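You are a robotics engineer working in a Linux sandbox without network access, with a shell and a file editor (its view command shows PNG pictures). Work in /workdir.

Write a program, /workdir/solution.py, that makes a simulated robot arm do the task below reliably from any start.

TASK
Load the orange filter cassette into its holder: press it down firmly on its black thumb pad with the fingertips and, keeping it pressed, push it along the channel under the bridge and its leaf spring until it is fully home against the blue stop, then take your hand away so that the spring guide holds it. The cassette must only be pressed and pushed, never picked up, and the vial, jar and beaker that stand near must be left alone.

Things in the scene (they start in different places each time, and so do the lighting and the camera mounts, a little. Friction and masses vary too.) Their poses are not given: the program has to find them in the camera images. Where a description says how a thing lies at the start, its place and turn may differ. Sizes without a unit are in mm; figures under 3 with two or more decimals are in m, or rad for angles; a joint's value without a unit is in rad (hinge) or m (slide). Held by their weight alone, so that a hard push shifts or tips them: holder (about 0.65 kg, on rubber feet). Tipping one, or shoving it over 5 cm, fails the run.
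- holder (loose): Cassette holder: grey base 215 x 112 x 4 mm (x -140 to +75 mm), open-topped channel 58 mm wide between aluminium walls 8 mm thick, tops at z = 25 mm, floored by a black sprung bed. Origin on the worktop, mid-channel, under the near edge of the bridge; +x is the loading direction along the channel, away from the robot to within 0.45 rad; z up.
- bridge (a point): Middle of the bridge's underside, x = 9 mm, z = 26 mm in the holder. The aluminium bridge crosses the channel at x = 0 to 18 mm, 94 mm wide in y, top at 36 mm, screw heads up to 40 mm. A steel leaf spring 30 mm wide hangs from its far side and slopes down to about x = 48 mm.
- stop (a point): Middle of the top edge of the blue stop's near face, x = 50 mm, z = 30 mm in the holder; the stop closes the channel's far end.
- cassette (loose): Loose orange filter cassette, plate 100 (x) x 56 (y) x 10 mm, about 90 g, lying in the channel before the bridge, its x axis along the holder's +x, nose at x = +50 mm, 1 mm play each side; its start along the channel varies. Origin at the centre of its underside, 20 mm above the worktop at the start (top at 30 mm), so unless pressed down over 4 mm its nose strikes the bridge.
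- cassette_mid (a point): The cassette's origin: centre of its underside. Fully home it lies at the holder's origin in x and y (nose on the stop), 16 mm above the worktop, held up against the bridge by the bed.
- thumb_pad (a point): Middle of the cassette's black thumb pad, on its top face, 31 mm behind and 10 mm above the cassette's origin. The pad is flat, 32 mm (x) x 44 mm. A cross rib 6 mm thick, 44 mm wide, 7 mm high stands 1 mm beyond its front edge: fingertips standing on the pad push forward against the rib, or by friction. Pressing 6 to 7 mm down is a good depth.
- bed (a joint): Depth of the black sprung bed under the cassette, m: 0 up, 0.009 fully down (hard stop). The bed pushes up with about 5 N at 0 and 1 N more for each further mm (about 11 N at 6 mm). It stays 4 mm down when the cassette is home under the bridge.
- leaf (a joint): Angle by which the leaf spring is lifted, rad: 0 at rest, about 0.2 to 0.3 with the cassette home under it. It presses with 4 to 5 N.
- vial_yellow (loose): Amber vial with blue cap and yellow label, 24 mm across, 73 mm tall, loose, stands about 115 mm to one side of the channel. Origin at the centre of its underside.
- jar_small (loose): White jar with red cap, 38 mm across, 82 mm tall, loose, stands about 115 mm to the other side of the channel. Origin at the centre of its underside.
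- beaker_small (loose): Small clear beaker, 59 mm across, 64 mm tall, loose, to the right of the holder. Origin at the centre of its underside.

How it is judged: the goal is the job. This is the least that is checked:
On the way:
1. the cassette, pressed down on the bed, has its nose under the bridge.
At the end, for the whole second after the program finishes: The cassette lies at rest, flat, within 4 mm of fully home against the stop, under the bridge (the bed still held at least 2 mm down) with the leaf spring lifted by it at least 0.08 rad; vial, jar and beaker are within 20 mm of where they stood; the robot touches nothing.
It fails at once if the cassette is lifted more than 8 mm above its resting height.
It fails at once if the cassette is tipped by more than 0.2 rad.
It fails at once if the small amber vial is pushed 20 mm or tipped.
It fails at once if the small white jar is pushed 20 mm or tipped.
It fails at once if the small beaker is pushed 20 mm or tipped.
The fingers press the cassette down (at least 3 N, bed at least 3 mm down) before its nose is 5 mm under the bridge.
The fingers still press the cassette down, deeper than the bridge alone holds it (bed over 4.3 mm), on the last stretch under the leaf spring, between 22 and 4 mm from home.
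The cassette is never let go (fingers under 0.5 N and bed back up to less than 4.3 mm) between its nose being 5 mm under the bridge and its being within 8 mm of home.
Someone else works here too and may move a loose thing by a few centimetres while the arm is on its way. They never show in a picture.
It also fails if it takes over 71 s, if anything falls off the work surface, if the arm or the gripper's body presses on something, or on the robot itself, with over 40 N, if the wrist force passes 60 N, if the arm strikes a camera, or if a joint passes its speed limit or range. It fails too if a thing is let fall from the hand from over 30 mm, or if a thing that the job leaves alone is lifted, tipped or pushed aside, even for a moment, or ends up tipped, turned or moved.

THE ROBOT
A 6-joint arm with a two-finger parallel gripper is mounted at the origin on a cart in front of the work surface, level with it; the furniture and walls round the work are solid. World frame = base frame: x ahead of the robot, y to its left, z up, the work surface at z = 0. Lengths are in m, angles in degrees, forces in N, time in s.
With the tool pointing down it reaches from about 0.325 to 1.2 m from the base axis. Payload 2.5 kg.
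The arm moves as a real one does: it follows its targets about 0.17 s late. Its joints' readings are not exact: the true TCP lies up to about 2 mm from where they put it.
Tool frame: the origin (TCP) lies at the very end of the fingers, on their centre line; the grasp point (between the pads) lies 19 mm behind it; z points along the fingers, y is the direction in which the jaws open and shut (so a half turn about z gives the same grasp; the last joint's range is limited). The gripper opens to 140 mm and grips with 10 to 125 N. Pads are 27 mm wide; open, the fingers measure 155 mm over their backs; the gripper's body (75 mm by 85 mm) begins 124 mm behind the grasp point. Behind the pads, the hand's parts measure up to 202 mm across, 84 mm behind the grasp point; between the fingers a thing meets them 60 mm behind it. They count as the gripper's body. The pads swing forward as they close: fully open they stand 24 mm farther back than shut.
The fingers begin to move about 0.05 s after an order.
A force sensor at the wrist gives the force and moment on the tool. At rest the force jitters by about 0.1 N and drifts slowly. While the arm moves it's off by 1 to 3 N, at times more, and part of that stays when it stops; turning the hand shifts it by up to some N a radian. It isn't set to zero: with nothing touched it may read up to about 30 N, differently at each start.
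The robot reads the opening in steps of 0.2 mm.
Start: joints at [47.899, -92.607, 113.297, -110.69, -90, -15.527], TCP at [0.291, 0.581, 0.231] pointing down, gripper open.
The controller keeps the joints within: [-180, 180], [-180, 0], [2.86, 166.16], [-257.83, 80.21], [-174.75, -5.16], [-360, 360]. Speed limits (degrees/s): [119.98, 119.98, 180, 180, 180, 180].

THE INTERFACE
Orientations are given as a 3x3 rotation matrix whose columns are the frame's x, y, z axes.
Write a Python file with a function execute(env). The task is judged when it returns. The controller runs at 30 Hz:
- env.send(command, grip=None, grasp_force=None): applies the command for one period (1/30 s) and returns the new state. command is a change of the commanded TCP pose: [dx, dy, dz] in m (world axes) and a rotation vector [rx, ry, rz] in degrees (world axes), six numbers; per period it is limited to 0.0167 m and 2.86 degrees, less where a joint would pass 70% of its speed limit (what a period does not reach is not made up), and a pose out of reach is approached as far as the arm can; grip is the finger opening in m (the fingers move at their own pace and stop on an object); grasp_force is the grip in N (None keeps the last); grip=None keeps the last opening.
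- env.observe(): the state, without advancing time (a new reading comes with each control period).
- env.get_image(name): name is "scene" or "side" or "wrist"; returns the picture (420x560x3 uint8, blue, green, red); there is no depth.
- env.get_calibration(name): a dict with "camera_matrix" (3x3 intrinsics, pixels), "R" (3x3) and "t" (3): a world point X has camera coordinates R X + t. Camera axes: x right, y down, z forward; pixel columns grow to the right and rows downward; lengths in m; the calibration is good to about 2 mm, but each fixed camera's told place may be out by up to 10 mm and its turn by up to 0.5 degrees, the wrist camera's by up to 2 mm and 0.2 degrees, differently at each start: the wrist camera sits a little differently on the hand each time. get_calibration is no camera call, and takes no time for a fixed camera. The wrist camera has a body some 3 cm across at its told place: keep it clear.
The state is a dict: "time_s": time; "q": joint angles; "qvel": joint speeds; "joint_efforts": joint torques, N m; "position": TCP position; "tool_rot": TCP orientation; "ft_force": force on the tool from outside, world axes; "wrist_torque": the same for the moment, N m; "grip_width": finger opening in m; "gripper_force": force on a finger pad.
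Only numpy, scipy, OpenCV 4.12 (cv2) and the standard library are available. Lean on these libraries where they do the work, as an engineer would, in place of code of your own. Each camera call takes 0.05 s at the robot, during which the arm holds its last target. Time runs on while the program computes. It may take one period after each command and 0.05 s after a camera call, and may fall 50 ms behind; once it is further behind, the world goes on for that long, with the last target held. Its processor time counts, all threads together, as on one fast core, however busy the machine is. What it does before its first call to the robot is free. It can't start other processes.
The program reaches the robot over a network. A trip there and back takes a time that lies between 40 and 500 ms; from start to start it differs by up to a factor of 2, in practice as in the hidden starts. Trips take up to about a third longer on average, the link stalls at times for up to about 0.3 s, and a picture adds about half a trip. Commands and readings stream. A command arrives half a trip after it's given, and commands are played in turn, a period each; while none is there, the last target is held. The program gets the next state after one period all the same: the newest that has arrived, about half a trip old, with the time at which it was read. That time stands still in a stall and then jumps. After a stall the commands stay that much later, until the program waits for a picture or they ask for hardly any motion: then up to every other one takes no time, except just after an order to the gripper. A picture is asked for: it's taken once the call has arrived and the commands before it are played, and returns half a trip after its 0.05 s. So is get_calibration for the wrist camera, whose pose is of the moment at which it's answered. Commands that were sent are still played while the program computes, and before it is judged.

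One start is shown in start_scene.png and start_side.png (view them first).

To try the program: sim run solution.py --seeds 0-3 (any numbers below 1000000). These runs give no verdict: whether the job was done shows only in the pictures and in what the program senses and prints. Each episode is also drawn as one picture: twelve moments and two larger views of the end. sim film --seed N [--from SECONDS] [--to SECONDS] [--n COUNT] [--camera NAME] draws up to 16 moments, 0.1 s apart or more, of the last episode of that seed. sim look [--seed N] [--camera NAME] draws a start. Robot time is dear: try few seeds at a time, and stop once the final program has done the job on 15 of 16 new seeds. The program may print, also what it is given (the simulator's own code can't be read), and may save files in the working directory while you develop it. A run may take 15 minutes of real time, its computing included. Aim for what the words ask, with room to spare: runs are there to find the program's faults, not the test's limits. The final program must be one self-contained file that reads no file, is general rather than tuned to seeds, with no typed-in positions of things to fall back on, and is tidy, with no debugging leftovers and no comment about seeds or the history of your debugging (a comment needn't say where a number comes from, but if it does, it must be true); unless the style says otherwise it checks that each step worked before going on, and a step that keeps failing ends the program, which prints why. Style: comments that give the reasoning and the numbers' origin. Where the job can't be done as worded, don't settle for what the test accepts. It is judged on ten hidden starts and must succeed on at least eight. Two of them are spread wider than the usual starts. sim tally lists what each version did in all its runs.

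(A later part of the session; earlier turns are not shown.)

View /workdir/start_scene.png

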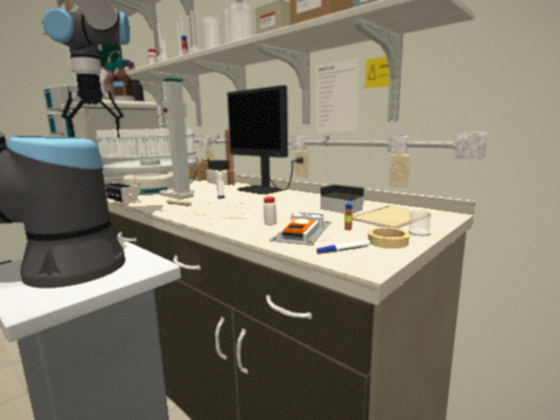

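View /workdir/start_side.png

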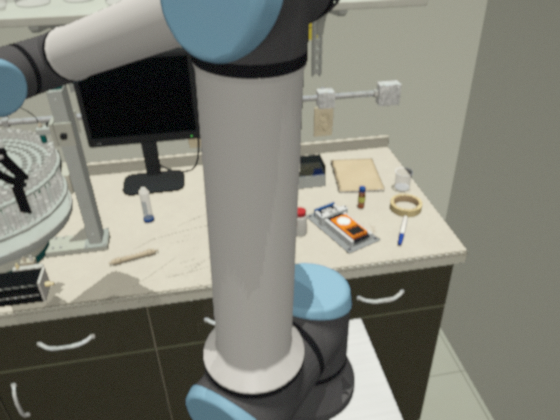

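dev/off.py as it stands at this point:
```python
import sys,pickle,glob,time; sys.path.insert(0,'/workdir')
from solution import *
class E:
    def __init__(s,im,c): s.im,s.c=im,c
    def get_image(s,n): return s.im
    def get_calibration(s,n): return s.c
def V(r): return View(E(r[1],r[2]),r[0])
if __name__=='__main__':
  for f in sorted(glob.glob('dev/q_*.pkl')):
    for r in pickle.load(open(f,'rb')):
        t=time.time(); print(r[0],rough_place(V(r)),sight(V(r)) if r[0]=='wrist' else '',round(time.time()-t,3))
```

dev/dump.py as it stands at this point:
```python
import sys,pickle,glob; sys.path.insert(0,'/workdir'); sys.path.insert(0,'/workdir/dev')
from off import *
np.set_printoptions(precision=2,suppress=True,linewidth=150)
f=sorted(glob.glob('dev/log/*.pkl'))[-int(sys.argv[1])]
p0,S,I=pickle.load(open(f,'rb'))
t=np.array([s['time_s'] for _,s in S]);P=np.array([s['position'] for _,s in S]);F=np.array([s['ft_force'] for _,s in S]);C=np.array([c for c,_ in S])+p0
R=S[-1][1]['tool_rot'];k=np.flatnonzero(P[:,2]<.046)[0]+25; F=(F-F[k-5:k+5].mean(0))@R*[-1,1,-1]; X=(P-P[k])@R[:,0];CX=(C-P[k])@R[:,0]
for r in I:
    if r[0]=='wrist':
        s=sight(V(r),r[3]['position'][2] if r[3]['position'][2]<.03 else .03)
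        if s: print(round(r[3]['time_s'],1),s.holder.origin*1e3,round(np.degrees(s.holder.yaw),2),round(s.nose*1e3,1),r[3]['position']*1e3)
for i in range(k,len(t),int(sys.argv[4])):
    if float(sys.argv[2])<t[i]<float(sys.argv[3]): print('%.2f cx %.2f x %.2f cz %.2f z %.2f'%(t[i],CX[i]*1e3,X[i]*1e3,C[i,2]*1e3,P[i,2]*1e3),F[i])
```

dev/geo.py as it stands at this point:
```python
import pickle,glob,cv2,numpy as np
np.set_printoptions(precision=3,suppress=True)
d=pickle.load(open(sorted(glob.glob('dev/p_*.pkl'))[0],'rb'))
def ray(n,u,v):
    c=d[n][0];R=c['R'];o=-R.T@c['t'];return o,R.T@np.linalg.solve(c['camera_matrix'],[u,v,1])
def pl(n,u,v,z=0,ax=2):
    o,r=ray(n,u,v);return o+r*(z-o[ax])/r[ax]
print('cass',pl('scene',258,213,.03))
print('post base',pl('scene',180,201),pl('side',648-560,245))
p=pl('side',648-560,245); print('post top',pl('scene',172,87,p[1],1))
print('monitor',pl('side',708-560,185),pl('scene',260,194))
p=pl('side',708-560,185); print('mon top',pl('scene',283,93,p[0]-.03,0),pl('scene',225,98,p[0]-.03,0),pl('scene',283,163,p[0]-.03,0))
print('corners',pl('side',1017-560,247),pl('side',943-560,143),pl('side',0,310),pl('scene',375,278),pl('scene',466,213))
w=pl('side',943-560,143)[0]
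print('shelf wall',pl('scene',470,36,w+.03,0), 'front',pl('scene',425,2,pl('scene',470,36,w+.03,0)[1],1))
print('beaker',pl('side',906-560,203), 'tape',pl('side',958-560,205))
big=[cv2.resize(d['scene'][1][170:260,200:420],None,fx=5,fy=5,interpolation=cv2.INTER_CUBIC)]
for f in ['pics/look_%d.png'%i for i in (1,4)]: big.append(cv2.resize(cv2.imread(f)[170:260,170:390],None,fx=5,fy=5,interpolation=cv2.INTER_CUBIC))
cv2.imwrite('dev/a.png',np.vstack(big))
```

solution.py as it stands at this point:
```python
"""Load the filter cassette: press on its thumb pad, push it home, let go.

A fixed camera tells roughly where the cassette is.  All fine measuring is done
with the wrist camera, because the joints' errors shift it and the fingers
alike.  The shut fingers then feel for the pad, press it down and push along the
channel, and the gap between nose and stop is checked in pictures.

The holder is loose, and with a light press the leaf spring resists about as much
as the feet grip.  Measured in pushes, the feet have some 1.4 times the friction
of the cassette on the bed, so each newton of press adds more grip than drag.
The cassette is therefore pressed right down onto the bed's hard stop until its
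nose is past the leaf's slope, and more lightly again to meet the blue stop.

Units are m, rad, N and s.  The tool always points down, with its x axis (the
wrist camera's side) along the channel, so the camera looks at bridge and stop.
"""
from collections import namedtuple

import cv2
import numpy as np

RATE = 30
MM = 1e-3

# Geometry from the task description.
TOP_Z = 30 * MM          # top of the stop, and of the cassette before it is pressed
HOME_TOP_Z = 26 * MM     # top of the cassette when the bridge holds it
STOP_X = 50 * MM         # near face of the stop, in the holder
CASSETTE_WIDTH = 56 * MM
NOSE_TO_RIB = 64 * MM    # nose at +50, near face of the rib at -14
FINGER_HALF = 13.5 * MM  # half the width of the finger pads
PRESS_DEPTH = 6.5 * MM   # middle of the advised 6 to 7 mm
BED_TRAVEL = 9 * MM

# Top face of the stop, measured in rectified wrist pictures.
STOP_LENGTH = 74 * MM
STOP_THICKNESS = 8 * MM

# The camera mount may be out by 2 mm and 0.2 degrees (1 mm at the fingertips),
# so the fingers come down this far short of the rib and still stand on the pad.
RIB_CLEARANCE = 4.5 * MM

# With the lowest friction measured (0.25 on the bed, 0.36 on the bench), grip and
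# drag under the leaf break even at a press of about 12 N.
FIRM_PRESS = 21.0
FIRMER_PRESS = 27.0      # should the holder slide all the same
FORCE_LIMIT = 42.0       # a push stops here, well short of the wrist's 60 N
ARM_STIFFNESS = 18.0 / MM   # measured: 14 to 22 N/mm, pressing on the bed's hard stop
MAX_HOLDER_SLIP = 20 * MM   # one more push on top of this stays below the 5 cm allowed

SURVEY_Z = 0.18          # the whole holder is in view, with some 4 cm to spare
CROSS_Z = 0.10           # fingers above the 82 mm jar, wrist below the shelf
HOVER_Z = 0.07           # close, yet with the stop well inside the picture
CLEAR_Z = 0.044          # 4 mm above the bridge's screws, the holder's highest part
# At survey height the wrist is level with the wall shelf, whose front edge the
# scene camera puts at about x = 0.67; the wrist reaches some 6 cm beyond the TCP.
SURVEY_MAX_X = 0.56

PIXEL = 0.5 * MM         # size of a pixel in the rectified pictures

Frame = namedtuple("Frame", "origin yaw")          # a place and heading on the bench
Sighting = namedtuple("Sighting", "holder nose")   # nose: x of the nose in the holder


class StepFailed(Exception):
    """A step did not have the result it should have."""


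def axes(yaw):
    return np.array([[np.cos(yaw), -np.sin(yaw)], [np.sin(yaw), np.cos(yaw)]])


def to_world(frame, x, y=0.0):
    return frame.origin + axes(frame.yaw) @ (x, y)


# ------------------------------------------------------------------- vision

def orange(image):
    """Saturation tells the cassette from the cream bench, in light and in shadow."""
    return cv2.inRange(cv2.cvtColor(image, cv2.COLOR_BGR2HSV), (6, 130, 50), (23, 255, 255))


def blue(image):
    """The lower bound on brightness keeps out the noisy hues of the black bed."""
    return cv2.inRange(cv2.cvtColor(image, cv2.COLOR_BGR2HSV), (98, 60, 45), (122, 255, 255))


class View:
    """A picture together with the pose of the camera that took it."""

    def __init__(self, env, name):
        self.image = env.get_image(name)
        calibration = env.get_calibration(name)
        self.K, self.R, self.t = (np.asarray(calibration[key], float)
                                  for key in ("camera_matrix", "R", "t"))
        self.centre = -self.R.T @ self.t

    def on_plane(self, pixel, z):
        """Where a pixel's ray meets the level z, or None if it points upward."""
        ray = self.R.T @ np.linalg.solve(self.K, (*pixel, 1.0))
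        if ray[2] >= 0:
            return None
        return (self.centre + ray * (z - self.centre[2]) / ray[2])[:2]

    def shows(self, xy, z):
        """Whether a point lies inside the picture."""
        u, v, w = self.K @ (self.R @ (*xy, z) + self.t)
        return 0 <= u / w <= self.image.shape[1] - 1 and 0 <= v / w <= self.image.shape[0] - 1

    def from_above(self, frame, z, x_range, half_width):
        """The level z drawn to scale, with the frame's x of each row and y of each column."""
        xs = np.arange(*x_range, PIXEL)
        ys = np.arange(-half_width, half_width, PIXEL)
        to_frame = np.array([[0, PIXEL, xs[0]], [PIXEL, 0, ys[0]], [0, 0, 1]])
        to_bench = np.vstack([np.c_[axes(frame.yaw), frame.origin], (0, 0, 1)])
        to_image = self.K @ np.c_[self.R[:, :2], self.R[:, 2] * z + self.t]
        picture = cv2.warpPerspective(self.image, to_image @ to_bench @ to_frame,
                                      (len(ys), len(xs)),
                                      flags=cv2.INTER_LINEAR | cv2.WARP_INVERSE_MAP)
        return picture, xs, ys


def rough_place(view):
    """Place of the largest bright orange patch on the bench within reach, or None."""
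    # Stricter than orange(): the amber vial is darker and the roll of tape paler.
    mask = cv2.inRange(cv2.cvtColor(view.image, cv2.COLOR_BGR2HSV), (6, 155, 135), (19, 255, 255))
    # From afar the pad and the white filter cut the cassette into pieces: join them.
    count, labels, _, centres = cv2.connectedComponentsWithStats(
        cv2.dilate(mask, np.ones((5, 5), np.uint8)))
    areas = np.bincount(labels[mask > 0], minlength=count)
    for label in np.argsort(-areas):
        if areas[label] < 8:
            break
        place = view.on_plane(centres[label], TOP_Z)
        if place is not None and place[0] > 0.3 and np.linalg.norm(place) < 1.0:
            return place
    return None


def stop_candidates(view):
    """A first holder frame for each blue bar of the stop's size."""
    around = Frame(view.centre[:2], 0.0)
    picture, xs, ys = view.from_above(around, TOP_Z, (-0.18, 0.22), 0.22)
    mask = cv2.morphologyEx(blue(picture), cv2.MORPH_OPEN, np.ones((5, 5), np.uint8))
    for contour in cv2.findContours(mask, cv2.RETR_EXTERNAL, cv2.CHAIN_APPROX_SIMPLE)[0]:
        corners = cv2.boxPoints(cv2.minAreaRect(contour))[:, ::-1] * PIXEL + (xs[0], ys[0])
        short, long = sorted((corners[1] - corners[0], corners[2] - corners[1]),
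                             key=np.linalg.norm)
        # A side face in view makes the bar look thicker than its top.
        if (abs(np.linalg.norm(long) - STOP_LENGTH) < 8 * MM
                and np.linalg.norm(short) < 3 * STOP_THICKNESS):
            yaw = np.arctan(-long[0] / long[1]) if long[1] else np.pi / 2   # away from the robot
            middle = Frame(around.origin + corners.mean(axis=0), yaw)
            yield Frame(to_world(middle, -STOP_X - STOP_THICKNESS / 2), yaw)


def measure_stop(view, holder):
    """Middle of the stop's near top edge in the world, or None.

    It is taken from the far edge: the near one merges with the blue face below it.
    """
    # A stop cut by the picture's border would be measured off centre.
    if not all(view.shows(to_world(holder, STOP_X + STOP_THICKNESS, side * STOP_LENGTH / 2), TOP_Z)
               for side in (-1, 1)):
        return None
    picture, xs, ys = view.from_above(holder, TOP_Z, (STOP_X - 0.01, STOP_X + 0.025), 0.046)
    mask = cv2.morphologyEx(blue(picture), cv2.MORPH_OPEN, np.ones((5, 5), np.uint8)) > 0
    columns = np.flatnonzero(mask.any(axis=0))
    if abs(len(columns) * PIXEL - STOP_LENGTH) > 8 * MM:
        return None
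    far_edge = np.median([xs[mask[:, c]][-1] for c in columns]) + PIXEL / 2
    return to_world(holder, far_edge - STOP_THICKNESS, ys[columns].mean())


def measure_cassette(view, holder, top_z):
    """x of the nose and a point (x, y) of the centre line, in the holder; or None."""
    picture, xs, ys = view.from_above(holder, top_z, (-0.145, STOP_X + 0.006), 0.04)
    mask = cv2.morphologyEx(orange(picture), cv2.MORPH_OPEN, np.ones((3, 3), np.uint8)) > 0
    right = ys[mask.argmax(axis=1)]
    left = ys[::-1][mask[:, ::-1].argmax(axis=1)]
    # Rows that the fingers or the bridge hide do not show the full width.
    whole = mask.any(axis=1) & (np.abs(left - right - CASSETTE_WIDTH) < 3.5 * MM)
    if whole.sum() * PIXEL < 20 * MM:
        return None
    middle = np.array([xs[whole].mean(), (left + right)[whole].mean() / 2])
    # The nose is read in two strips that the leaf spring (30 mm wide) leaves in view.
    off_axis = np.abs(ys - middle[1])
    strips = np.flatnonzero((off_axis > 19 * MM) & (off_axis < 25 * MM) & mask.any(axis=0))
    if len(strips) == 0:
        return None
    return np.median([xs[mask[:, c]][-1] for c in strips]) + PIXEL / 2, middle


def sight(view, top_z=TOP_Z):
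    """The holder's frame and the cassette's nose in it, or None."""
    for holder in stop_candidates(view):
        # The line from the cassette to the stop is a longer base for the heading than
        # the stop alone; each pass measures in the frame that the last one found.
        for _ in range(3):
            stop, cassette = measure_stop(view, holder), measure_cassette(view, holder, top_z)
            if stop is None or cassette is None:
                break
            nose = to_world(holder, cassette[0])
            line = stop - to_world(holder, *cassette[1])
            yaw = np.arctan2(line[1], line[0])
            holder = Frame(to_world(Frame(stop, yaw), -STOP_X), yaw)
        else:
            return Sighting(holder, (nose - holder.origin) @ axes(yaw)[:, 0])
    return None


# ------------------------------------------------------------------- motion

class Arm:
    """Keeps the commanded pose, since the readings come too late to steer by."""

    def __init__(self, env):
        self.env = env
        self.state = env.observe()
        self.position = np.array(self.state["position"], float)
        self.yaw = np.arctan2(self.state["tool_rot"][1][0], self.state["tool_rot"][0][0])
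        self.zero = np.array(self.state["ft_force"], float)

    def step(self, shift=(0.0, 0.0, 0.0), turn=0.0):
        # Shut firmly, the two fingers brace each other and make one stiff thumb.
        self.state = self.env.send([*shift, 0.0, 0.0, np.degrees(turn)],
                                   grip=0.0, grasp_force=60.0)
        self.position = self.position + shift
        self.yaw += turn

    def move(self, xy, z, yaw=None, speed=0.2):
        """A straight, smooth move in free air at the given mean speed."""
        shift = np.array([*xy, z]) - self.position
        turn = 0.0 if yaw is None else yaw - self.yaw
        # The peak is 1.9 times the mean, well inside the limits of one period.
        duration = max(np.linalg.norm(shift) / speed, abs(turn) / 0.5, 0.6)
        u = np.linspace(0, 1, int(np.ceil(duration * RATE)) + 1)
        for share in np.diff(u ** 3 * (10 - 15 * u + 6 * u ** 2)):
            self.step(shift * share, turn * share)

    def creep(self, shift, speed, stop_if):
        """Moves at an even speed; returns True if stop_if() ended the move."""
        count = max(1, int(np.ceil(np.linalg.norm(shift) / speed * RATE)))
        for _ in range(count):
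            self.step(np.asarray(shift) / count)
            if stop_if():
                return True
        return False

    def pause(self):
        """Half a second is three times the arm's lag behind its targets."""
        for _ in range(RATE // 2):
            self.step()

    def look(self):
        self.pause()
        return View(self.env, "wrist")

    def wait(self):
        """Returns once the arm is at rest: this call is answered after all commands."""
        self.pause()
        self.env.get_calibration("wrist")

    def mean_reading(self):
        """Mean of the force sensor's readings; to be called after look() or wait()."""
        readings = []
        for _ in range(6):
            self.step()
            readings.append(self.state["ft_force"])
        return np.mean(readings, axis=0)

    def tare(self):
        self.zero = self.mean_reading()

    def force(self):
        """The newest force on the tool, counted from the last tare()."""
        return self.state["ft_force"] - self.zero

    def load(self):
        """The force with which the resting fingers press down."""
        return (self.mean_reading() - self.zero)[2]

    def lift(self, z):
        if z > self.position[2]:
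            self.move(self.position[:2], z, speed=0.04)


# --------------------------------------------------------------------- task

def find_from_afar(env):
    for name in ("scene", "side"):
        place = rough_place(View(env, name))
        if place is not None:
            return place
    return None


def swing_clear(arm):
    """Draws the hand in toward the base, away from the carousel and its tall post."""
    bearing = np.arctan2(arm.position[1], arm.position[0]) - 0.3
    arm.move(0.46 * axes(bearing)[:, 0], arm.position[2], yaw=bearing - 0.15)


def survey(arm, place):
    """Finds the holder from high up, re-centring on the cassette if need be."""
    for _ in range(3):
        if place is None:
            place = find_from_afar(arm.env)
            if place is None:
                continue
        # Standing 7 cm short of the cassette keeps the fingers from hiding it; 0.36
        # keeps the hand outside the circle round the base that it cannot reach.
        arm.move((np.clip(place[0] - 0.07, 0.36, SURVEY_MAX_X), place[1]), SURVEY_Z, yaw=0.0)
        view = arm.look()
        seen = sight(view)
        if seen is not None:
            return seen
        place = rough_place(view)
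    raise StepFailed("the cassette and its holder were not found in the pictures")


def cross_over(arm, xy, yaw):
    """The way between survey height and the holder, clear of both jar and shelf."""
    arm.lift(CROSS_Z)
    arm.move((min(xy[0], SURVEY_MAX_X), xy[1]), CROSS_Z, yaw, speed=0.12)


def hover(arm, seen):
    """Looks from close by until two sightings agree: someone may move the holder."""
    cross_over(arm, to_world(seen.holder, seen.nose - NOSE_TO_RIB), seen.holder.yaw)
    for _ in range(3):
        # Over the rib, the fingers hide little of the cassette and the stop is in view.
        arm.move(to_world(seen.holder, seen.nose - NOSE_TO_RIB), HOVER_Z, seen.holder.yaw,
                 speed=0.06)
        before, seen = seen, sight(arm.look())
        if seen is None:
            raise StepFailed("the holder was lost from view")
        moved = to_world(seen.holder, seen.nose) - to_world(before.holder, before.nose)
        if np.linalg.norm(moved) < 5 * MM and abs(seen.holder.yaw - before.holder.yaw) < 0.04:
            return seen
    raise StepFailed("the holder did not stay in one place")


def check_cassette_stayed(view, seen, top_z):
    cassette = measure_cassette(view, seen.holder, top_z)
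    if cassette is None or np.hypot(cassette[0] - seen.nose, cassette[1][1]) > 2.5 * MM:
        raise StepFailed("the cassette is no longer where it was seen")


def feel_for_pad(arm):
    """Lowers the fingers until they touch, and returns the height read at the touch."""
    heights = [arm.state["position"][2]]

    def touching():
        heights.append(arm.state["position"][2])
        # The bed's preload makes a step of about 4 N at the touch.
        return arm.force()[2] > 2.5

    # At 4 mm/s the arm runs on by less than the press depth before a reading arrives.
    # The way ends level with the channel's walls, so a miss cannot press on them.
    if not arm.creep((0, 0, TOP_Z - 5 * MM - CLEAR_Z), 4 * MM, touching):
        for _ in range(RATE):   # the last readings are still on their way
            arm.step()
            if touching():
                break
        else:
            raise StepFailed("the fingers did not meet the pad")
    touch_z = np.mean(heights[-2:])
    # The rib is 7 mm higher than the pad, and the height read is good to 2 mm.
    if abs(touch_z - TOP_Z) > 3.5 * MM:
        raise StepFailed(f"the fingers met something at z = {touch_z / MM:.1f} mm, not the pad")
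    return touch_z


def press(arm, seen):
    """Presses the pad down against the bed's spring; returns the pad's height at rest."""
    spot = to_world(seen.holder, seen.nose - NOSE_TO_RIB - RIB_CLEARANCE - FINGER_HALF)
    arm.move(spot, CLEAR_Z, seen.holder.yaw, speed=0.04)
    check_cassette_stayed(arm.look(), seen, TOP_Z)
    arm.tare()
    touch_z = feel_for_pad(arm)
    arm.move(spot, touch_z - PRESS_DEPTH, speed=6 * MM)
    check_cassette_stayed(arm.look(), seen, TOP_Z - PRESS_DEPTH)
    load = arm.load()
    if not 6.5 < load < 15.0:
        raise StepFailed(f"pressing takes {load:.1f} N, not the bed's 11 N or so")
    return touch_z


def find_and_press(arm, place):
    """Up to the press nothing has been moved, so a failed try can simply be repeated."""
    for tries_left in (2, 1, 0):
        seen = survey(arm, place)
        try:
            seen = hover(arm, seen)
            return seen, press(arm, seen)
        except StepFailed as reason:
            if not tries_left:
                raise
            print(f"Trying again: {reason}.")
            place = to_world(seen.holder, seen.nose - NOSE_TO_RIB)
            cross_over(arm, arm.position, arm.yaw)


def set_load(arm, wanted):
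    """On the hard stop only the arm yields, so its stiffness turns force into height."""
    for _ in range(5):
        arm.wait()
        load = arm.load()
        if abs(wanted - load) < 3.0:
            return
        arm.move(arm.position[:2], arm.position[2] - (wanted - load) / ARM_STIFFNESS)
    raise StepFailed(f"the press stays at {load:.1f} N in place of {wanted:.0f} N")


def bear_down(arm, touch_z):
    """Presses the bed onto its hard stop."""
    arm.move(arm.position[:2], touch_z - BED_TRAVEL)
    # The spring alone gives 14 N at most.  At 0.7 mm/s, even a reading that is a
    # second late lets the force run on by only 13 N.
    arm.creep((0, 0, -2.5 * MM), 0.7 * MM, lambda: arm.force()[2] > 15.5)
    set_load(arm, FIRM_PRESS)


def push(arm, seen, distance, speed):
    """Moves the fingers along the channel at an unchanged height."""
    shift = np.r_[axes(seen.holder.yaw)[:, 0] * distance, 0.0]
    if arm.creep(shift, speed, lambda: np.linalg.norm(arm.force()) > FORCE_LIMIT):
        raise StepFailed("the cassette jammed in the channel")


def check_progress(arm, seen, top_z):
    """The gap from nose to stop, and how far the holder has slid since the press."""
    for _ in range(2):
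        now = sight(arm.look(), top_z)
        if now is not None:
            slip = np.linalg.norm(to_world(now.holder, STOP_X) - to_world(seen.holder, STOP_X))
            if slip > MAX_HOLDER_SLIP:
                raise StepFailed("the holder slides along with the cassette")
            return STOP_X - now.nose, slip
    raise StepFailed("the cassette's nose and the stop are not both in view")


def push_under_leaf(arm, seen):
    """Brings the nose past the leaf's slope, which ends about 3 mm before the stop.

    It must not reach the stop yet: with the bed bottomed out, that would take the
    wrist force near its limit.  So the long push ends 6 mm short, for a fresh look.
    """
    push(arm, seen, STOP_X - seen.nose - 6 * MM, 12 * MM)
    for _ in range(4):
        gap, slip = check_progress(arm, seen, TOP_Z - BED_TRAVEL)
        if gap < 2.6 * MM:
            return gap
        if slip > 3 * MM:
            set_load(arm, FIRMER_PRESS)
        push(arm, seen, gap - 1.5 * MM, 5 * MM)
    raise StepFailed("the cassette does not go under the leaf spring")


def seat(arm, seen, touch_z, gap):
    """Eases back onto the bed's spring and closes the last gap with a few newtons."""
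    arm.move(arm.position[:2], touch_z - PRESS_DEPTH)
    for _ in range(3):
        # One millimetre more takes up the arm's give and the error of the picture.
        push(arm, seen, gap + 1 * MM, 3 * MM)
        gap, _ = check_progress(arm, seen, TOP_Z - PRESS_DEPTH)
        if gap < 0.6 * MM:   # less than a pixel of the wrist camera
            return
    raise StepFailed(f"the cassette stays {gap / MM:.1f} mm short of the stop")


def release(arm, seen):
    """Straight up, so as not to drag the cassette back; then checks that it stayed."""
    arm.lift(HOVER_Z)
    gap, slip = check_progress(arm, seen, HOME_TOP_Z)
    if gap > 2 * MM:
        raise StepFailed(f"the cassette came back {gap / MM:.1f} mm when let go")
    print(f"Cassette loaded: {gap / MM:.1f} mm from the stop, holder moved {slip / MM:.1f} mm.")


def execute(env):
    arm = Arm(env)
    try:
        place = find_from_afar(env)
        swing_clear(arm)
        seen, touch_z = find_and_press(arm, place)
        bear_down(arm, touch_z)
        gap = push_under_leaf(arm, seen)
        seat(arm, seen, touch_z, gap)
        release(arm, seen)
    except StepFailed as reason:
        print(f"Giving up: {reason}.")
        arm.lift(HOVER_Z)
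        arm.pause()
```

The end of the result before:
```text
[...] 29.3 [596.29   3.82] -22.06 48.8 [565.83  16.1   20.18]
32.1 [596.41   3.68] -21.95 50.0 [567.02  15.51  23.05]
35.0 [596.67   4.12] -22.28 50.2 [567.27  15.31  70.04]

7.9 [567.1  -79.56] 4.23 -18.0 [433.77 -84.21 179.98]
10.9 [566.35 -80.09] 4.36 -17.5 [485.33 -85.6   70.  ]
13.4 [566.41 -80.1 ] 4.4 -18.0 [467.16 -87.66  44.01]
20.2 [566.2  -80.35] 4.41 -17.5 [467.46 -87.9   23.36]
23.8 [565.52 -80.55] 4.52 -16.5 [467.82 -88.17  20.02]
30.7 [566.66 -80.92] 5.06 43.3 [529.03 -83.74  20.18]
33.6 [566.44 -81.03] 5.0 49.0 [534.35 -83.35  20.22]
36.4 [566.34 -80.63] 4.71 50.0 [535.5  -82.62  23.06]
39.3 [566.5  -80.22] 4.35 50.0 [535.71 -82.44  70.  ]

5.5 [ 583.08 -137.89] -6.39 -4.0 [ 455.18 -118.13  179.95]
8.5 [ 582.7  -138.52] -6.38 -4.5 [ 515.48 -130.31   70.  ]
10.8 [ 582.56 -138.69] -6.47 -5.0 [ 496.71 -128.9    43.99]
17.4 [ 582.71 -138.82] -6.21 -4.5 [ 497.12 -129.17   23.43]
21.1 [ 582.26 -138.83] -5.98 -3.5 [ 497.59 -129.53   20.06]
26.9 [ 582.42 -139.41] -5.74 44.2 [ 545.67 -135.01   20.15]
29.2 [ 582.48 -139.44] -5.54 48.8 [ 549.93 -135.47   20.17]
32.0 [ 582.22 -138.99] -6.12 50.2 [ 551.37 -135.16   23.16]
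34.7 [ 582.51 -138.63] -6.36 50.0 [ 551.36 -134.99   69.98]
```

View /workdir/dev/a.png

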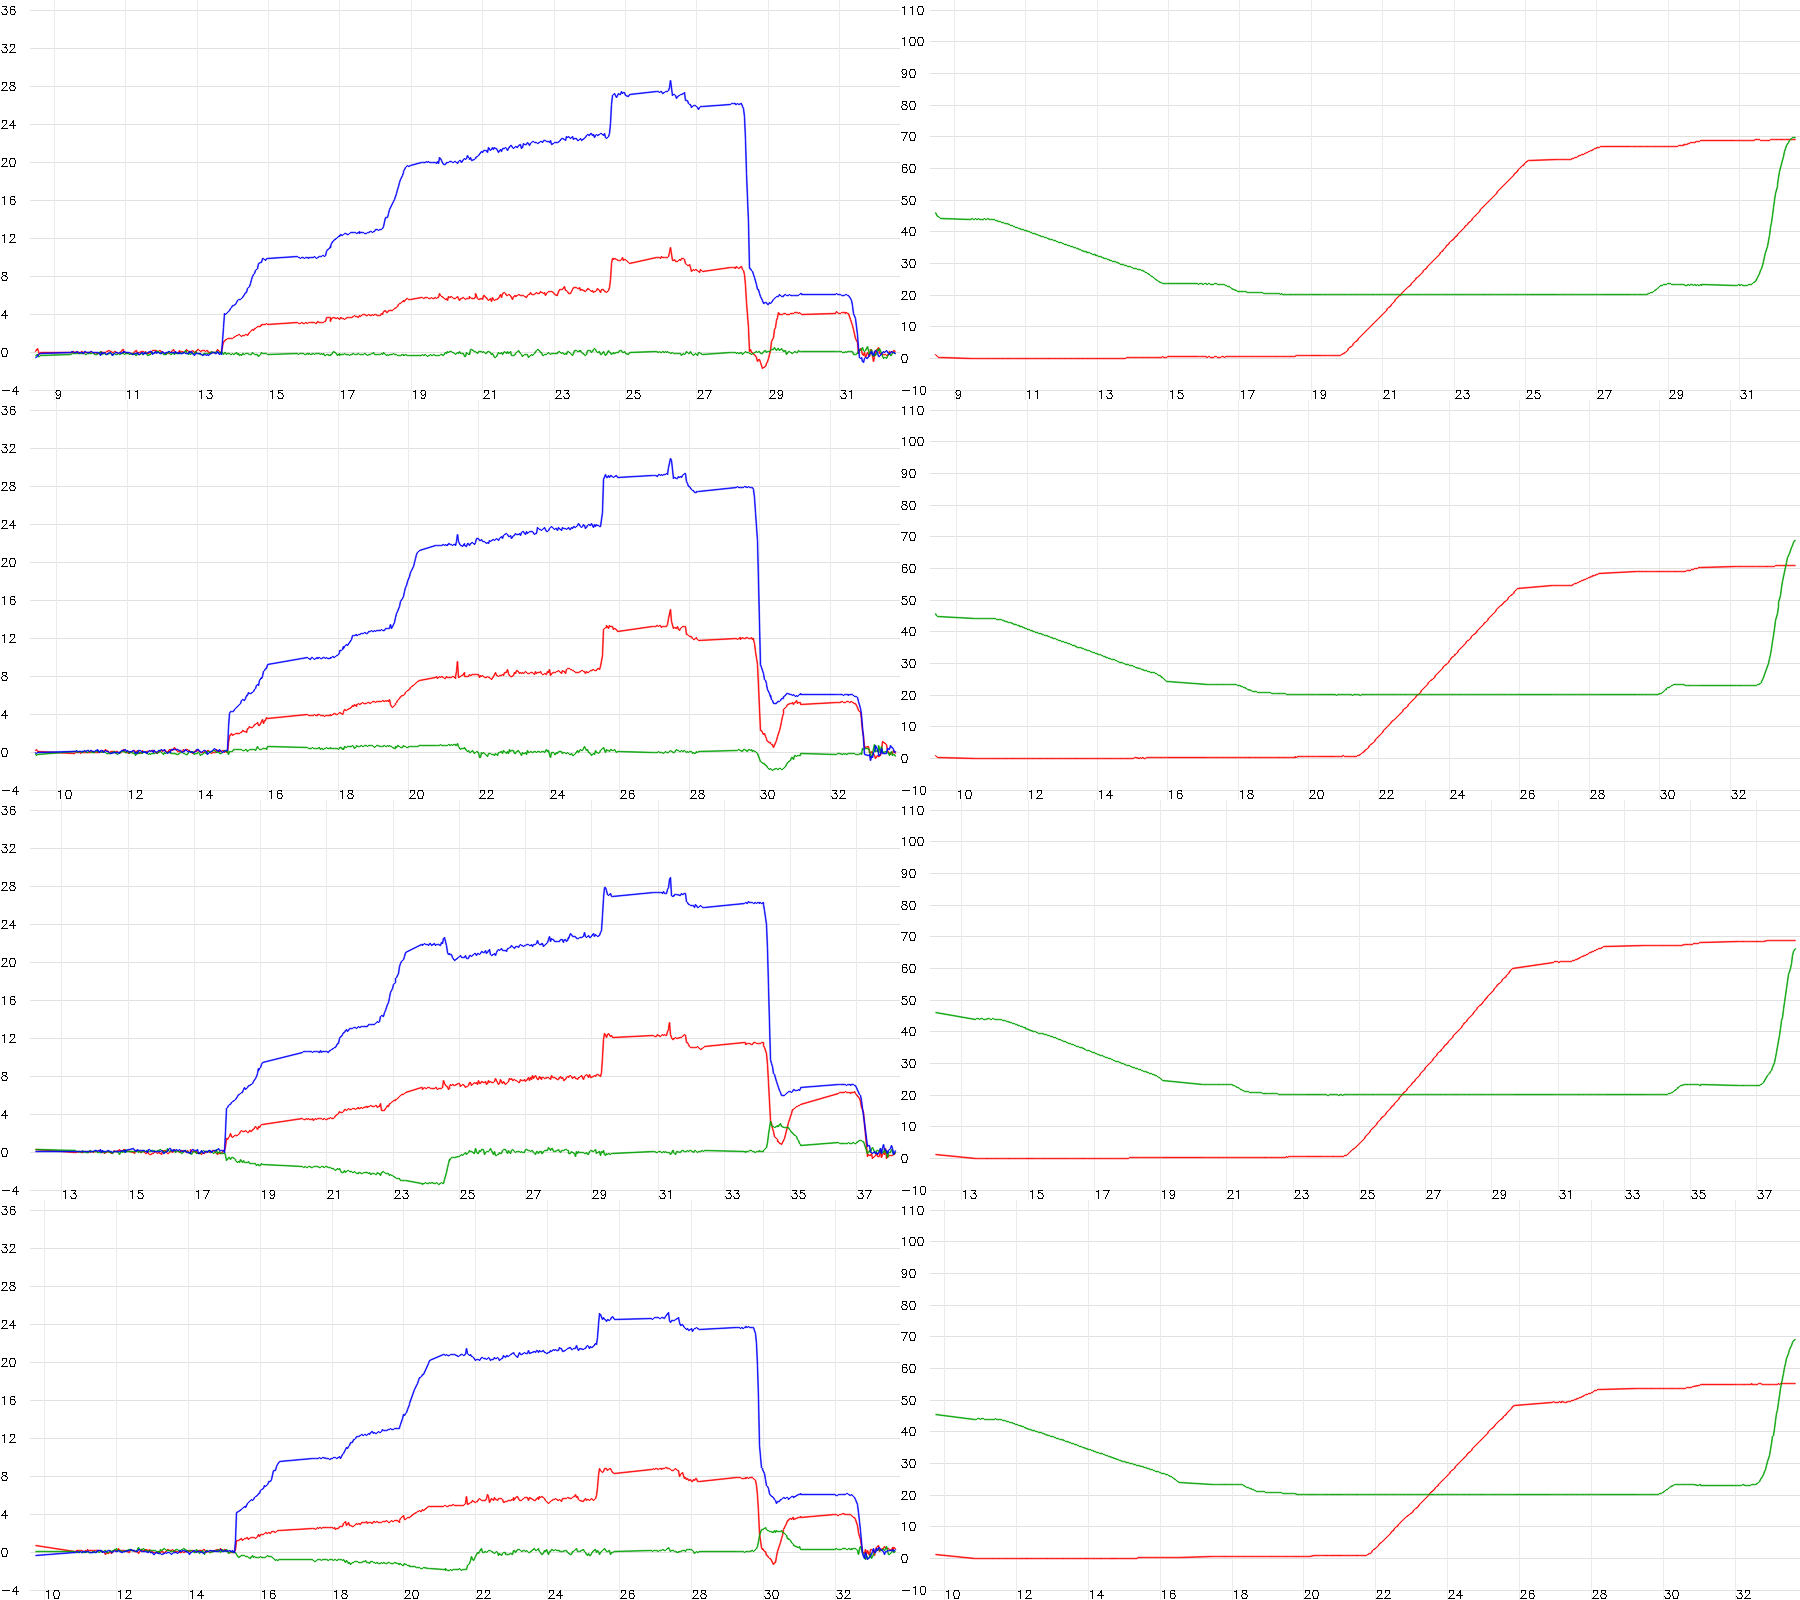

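```bash
cd /workdir; for s in $(seq 100 129); do sim look --seed $s | awk '{print $2}'; done > dev/looks.txt
cat > dev/stress.py <<'E'
import sys,pickle,glob; sys.path.insert(0,'/workdir'); sys.path.insert(0,'/workdir/dev')
from off import *
c=pickle.load(open(sorted(glob.glob('dev/p_*.pkl'))[0],'rb'))['scene'][0]
T=[]
for f in open('dev/looks.txt').read().split():
    im=cv2.imread(f); v=V(('scene',im,c)); p=rough_place(v); im=im.copy()
    if p is None: print('none',f)
    else:
        u=v.K@(v.R@(*p,.03)+v.t); cv2.circle(im,tuple((u[:2]/u[2]).astype(int)),12,(0,255,0))
    T.append(cv2.resize(im[170:270,190:400],None,fx=1.5,fy=1.5))
cv2.imwrite('dev/b.png',np.vstack([np.hstack(T[i:i+5]) for i in range(0,30,5)]))
mods={'dim':lambda x:x*.55,'bright':lambda x:x*1.3,'warm':lambda x:x*[.82,.97,1.05],'cool':lambda x:x*[1.18,1,.9],'haze':lambda x:x*.85+35}
for name,m in mods.items():
    bad=n=0;w=0;sb=0
    for f in sorted(glob.glob('dev/log/*.pkl'))[1:]:
        for r in pickle.load(open(f,'rb'))[2]:
            im=np.clip(m(r[1].astype(float)),0,255).astype(np.uint8)
            if r[0]=='scene':
                a,b=rough_place(V(r)),rough_place(V((r[0],im,r[2]))); sb+= b is None or np.linalg.norm(a-b)>.05; continue
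            z=min(.03,r[3]['position'][2]); a=sight(V(r),z)
            if a is None: continue
            b=sight(V((r[0],im,r[2])),z); n+=1
            if b is None: bad+=1
            else: w=max(w,abs(a.nose-b.nose))
    print(name,n,bad,w,'scene bad',sb)
E
python3 dev/stress.py
cat > dev/exp.py <<'E'

_s,_p,_c=survey,press,check_progress; N={'s':0,'p':0,'c':0}
def survey(arm,place):
    r=_s(arm,place+[.03,.05] if not N['s'] else place); N['s']+=1
    return Sighting(Frame(r.holder.origin+[-.025,.025],r.holder.yaw+.1),r.nose) if N['s']==1 else r
def press(arm,seen):
    N['p']+=1
    if N['p']==1: seen=Sighting(seen.holder,seen.nose); globals()['RIB_CLEARANCE']=-.004
    else: globals()['RIB_CLEARANCE']=.0045
    return _p(arm,seen)
def check_progress(*a):
    g,s=_c(*a); N['c']+=1
    return g,(s+.004 if N['c']==1 else s)
E
cat solution.py dev/exp.py dev/wrap.py > dev/run.py; sim run dev/run.py --seeds 1; python3 dev/dump.py 1 0 0 1
```

View /workdir/dev/b.png

```text
dim 77 0 0.0010000000937783055 scene bad 2
bright 77 0 0.05750000286838727 scene bad 0
warm 77 0 0.0015000130865769172 scene bad 2
cool 77 28 0.0092496146400327 scene bad 0
haze 77 0 0.0010004344949591367 scene bad 0
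seed 1: ran (54.6 s)
  peaks (forces smoothed over 0.04 s; joint_speed as a share of its limit): {'wrist_N': 27.05, 'joint_speed': 0.31}
  printed:
    Trying again: the fingers met something at z = 36.1 mm, not the pad.
    Cassette loaded: -0.0 mm from the stop, holder moved 0.2 mm.
    /workdir/dev/log/1799214326217.pkl
seed 1 drawn, picture: /workdir/pics/film_14_1.png
1 run
4.7 [624.7  138.54] 23.17 -14.5 [507.77 142.82 180.  ]
8.1 [623.43 137.64] 23.16 -14.5 [530.99 125.6   70.03]
10.3 [623.79 137.43] 23.32 -14.5 [551.26 106.76  70.  ]
12.6 [623.62 137.25] 23.28 -14.5 [542.97 102.61  43.99]
20.2 [624.64 138.48] 23.24 -14.0 [481.74 106.34 180.02]
23.3 [623.68 137.25] 23.25 -14.0 [552.97 107.69  70.  ]
25.8 [623.59 137.36] 23.32 -14.5 [535.46  99.36  44.01]
32.7 [623.53 137.04] 23.46 -13.7 [535.92  99.28  23.54]
36.6 [622.95 136.57] 23.59 -12.5 [536.46  99.19  19.99]
43.3 [624.04 136.54] 24.11 44.3 [589.75 121.88  20.14]
44.3 [624.04 136.54] 24.11 44.3 [589.76 121.89  20.17]
47.1 [624.07 136.46] 24.01 48.5 [593.69 123.58  20.15]
50.2 [624.  136.8] 23.72 49.8 [594.96 124.79  23.22]
53.1 [623.9  137.26] 23.49 50.0 [594.96 124.9   70.  ]
```

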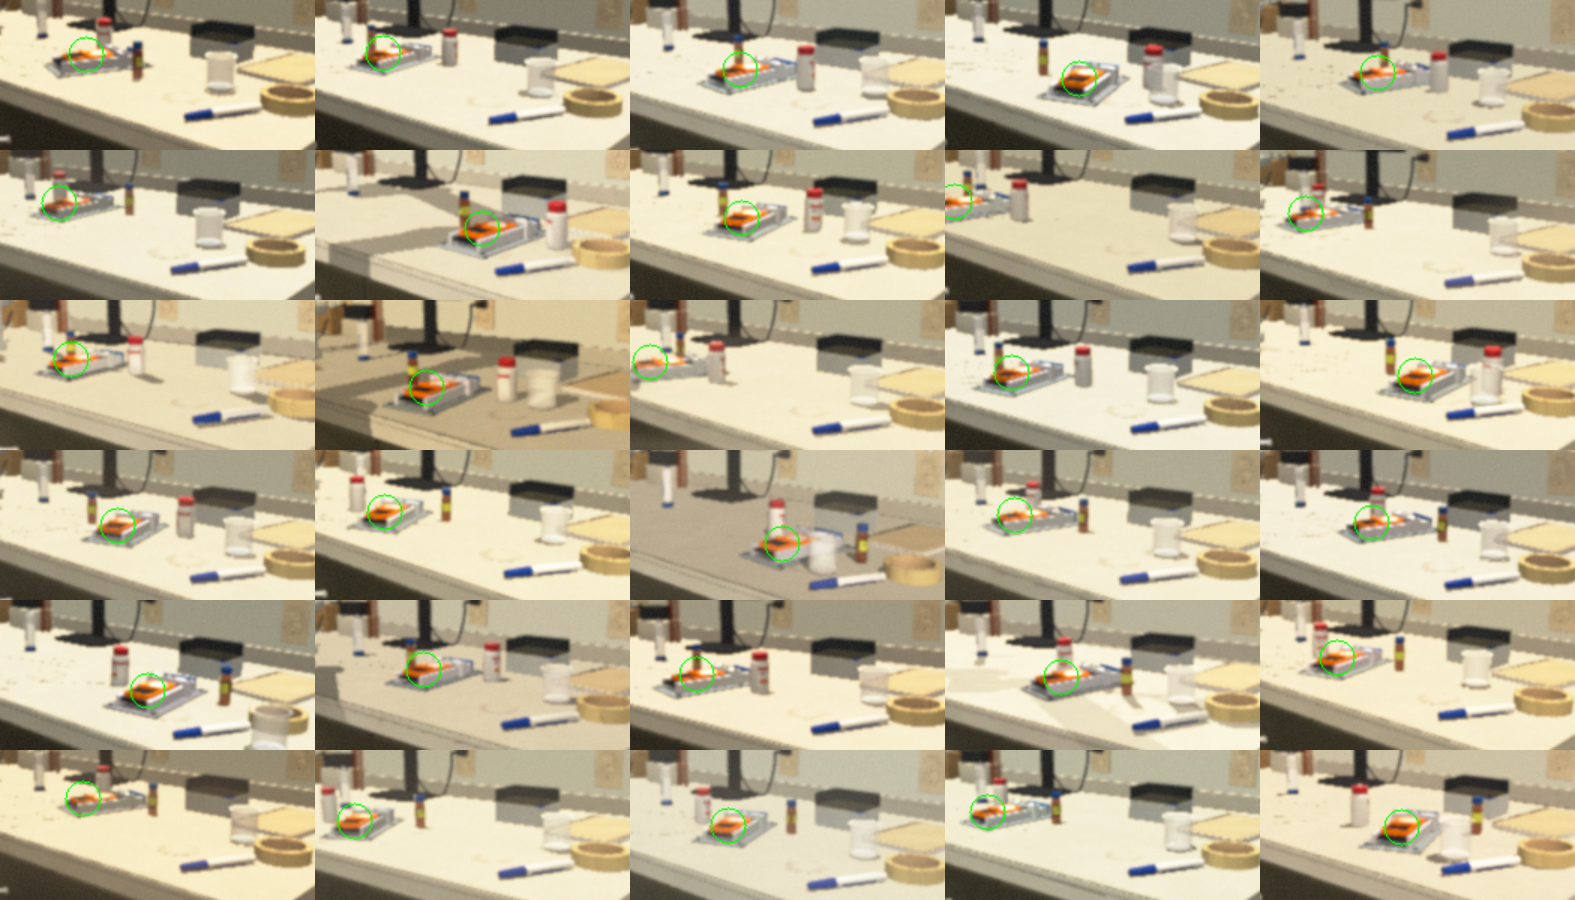

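```bash
cd /workdir; python3 - <<'E'
s=open('solution.py').read()
a=s.index('def orange('); b=s.index('class View')
s=s[:a]+'''def white_balanced(image):
    """Gives the bench, which fills most of a wrist picture's upper half, a set cream tint."""
    bench = np.median(image[:image.shape[0] // 2:4, ::4].reshape(-1, 3), axis=0)
    gains = np.array([0.82, 0.94, 1.0]) / np.maximum(bench, 1.0)
    return cv2.transform(image, np.diag(gains / gains.max()))


def orange(image):
    """Saturation tells the cassette from the cream bench, in light and in shadow.

    The hues run on toward yellow, because bright light clips the red channel.
    """
    return cv2.inRange(cv2.cvtColor(image, cv2.COLOR_BGR2HSV), (6, 130, 40), (29, 255, 255))


def blue(image):
    """The lower bound on brightness keeps out the noisy hues of the black bed."""
    return cv2.inRange(cv2.cvtColor(image, cv2.COLOR_BGR2HSV), (98, 60, 40), (122, 255, 255))


'''+s[b:]
s=s.replace('''        self.image = env.get_image(name)
''','''        image = env.get_image(name)
        self.image = white_balanced(image) if name == "wrist" else image
''')
a=s.index('def rough_place('); b=s.index('def stop_candidates')
s=s[:a]+'''def rough_place(view):
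    """Place of the most orange patch on the bench within reach, or None."""
    # Only orange has red far above green and also green far above blue: the red cap,
    # the yellow label, the amber vial and the roll of tape each lack one or both.
    b, g, r = cv2.split(view.image.astype(np.float32))
    score = cv2.blur(np.minimum(r - g, g - b), (3, 3))
    for share in (0.75, 0.55):   # a second round, should the best patch be off the bench
        mask = score > max(share * score.max(), 25.0)
        # From afar the pad and the white filter cut the cassette into pieces: join them.
        count, labels, _, centres = cv2.connectedComponentsWithStats(
            cv2.dilate(mask.astype(np.uint8), np.ones((9, 9), np.uint8)))
        for label in sorted(range(1, count), key=lambda k: -score[labels == k].max()):
            place = view.on_plane(centres[label], TOP_Z)
            # The bench begins at x = 0.3, and the wall stands at x = 1.
            if place is not None and place[0] > 0.3 and np.linalg.norm(place) < 1.0:
                return place
    return None


'''+s[b:]
s=s.replace('''# With the lowest friction measured (0.25 on the bed, 0.36 on the bench), grip and
# drag under the leaf break even at a press of about 12 N.''','''# With frictions of 0.25 on the bed and 0.36 on the bench, at the low end of those
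# measured, grip and drag under the leaf break even at a press of about 12 N.''')
open('solution.py','w').write(s)
E
python3 dev/stress.py; python3 dev/off.py | cut -c1-190
```

View /workdir/dev/b.png

```text
dim 91 0 0.0005004504936484081 scene bad 0
bright 91 0 0.000998830062198884 scene bad 0
warm 91 0 0.0005004343643705165 scene bad 0
cool 91 0 0.0005004305914473733 scene bad 0
haze 91 0 0.001000432963800731 scene bad 0
scene [0.5832615  0.00999062]  0.005
wrist [ 0.57532754 -0.00596246] Sighting(holder=Frame(origin=array([ 0.61908552, -0.02792328]), yaw=np.float64(-0.4350953432805774)), nose=np.float64(-0.006499999996200462)) 0.019
side [0.53465852 0.00186148]  0.002
scene [0.58339939 0.00976788]  0.002
wrist [ 0.57849993 -0.00229682] Sighting(holder=Frame(origin=array([ 0.61924842, -0.02826123]), yaw=np.float64(-0.43280724042446567)), nose=np.float64(-0.007000453212464357)) 0.011
wrist [ 0.58067285 -0.00098819] Sighting(holder=Frame(origin=array([ 0.61883349, -0.02847418]), yaw=np.float64(-0.43444589690238944)), nose=np.float64(-0.0064999999105972185)) 0.009
side [0.51529308 0.0175821 ]  0.002
scene [ 0.61924752 -0.02860352]  0.002
scene [0.55100756 0.09402469]  0.003
wrist [0.5681489  0.11402126] Sighting(holder=Frame(origin=array([0.62487412, 0.13872118]), yaw=np.float64(0.4069627938341878)), nose=np.float64(-0.014999984007515031)) 0.009
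side [0.5412773 0.0987518]  0.003
scene [0.55127447 0.09421219]  0.002
wrist [0.56826063 0.11371947] Sighting(holder=Frame(origin=array([0.62470248, 0.13831535]), yaw=np.float64(0.4070217586551353)), nose=np.float64(-0.014999928955605313)) 0.009
wrist [0.56864365 0.11361433] None 0.007
side [0.53456757 0.08419113]  0.003
scene [0.54969082 0.09329575]  0.002
```

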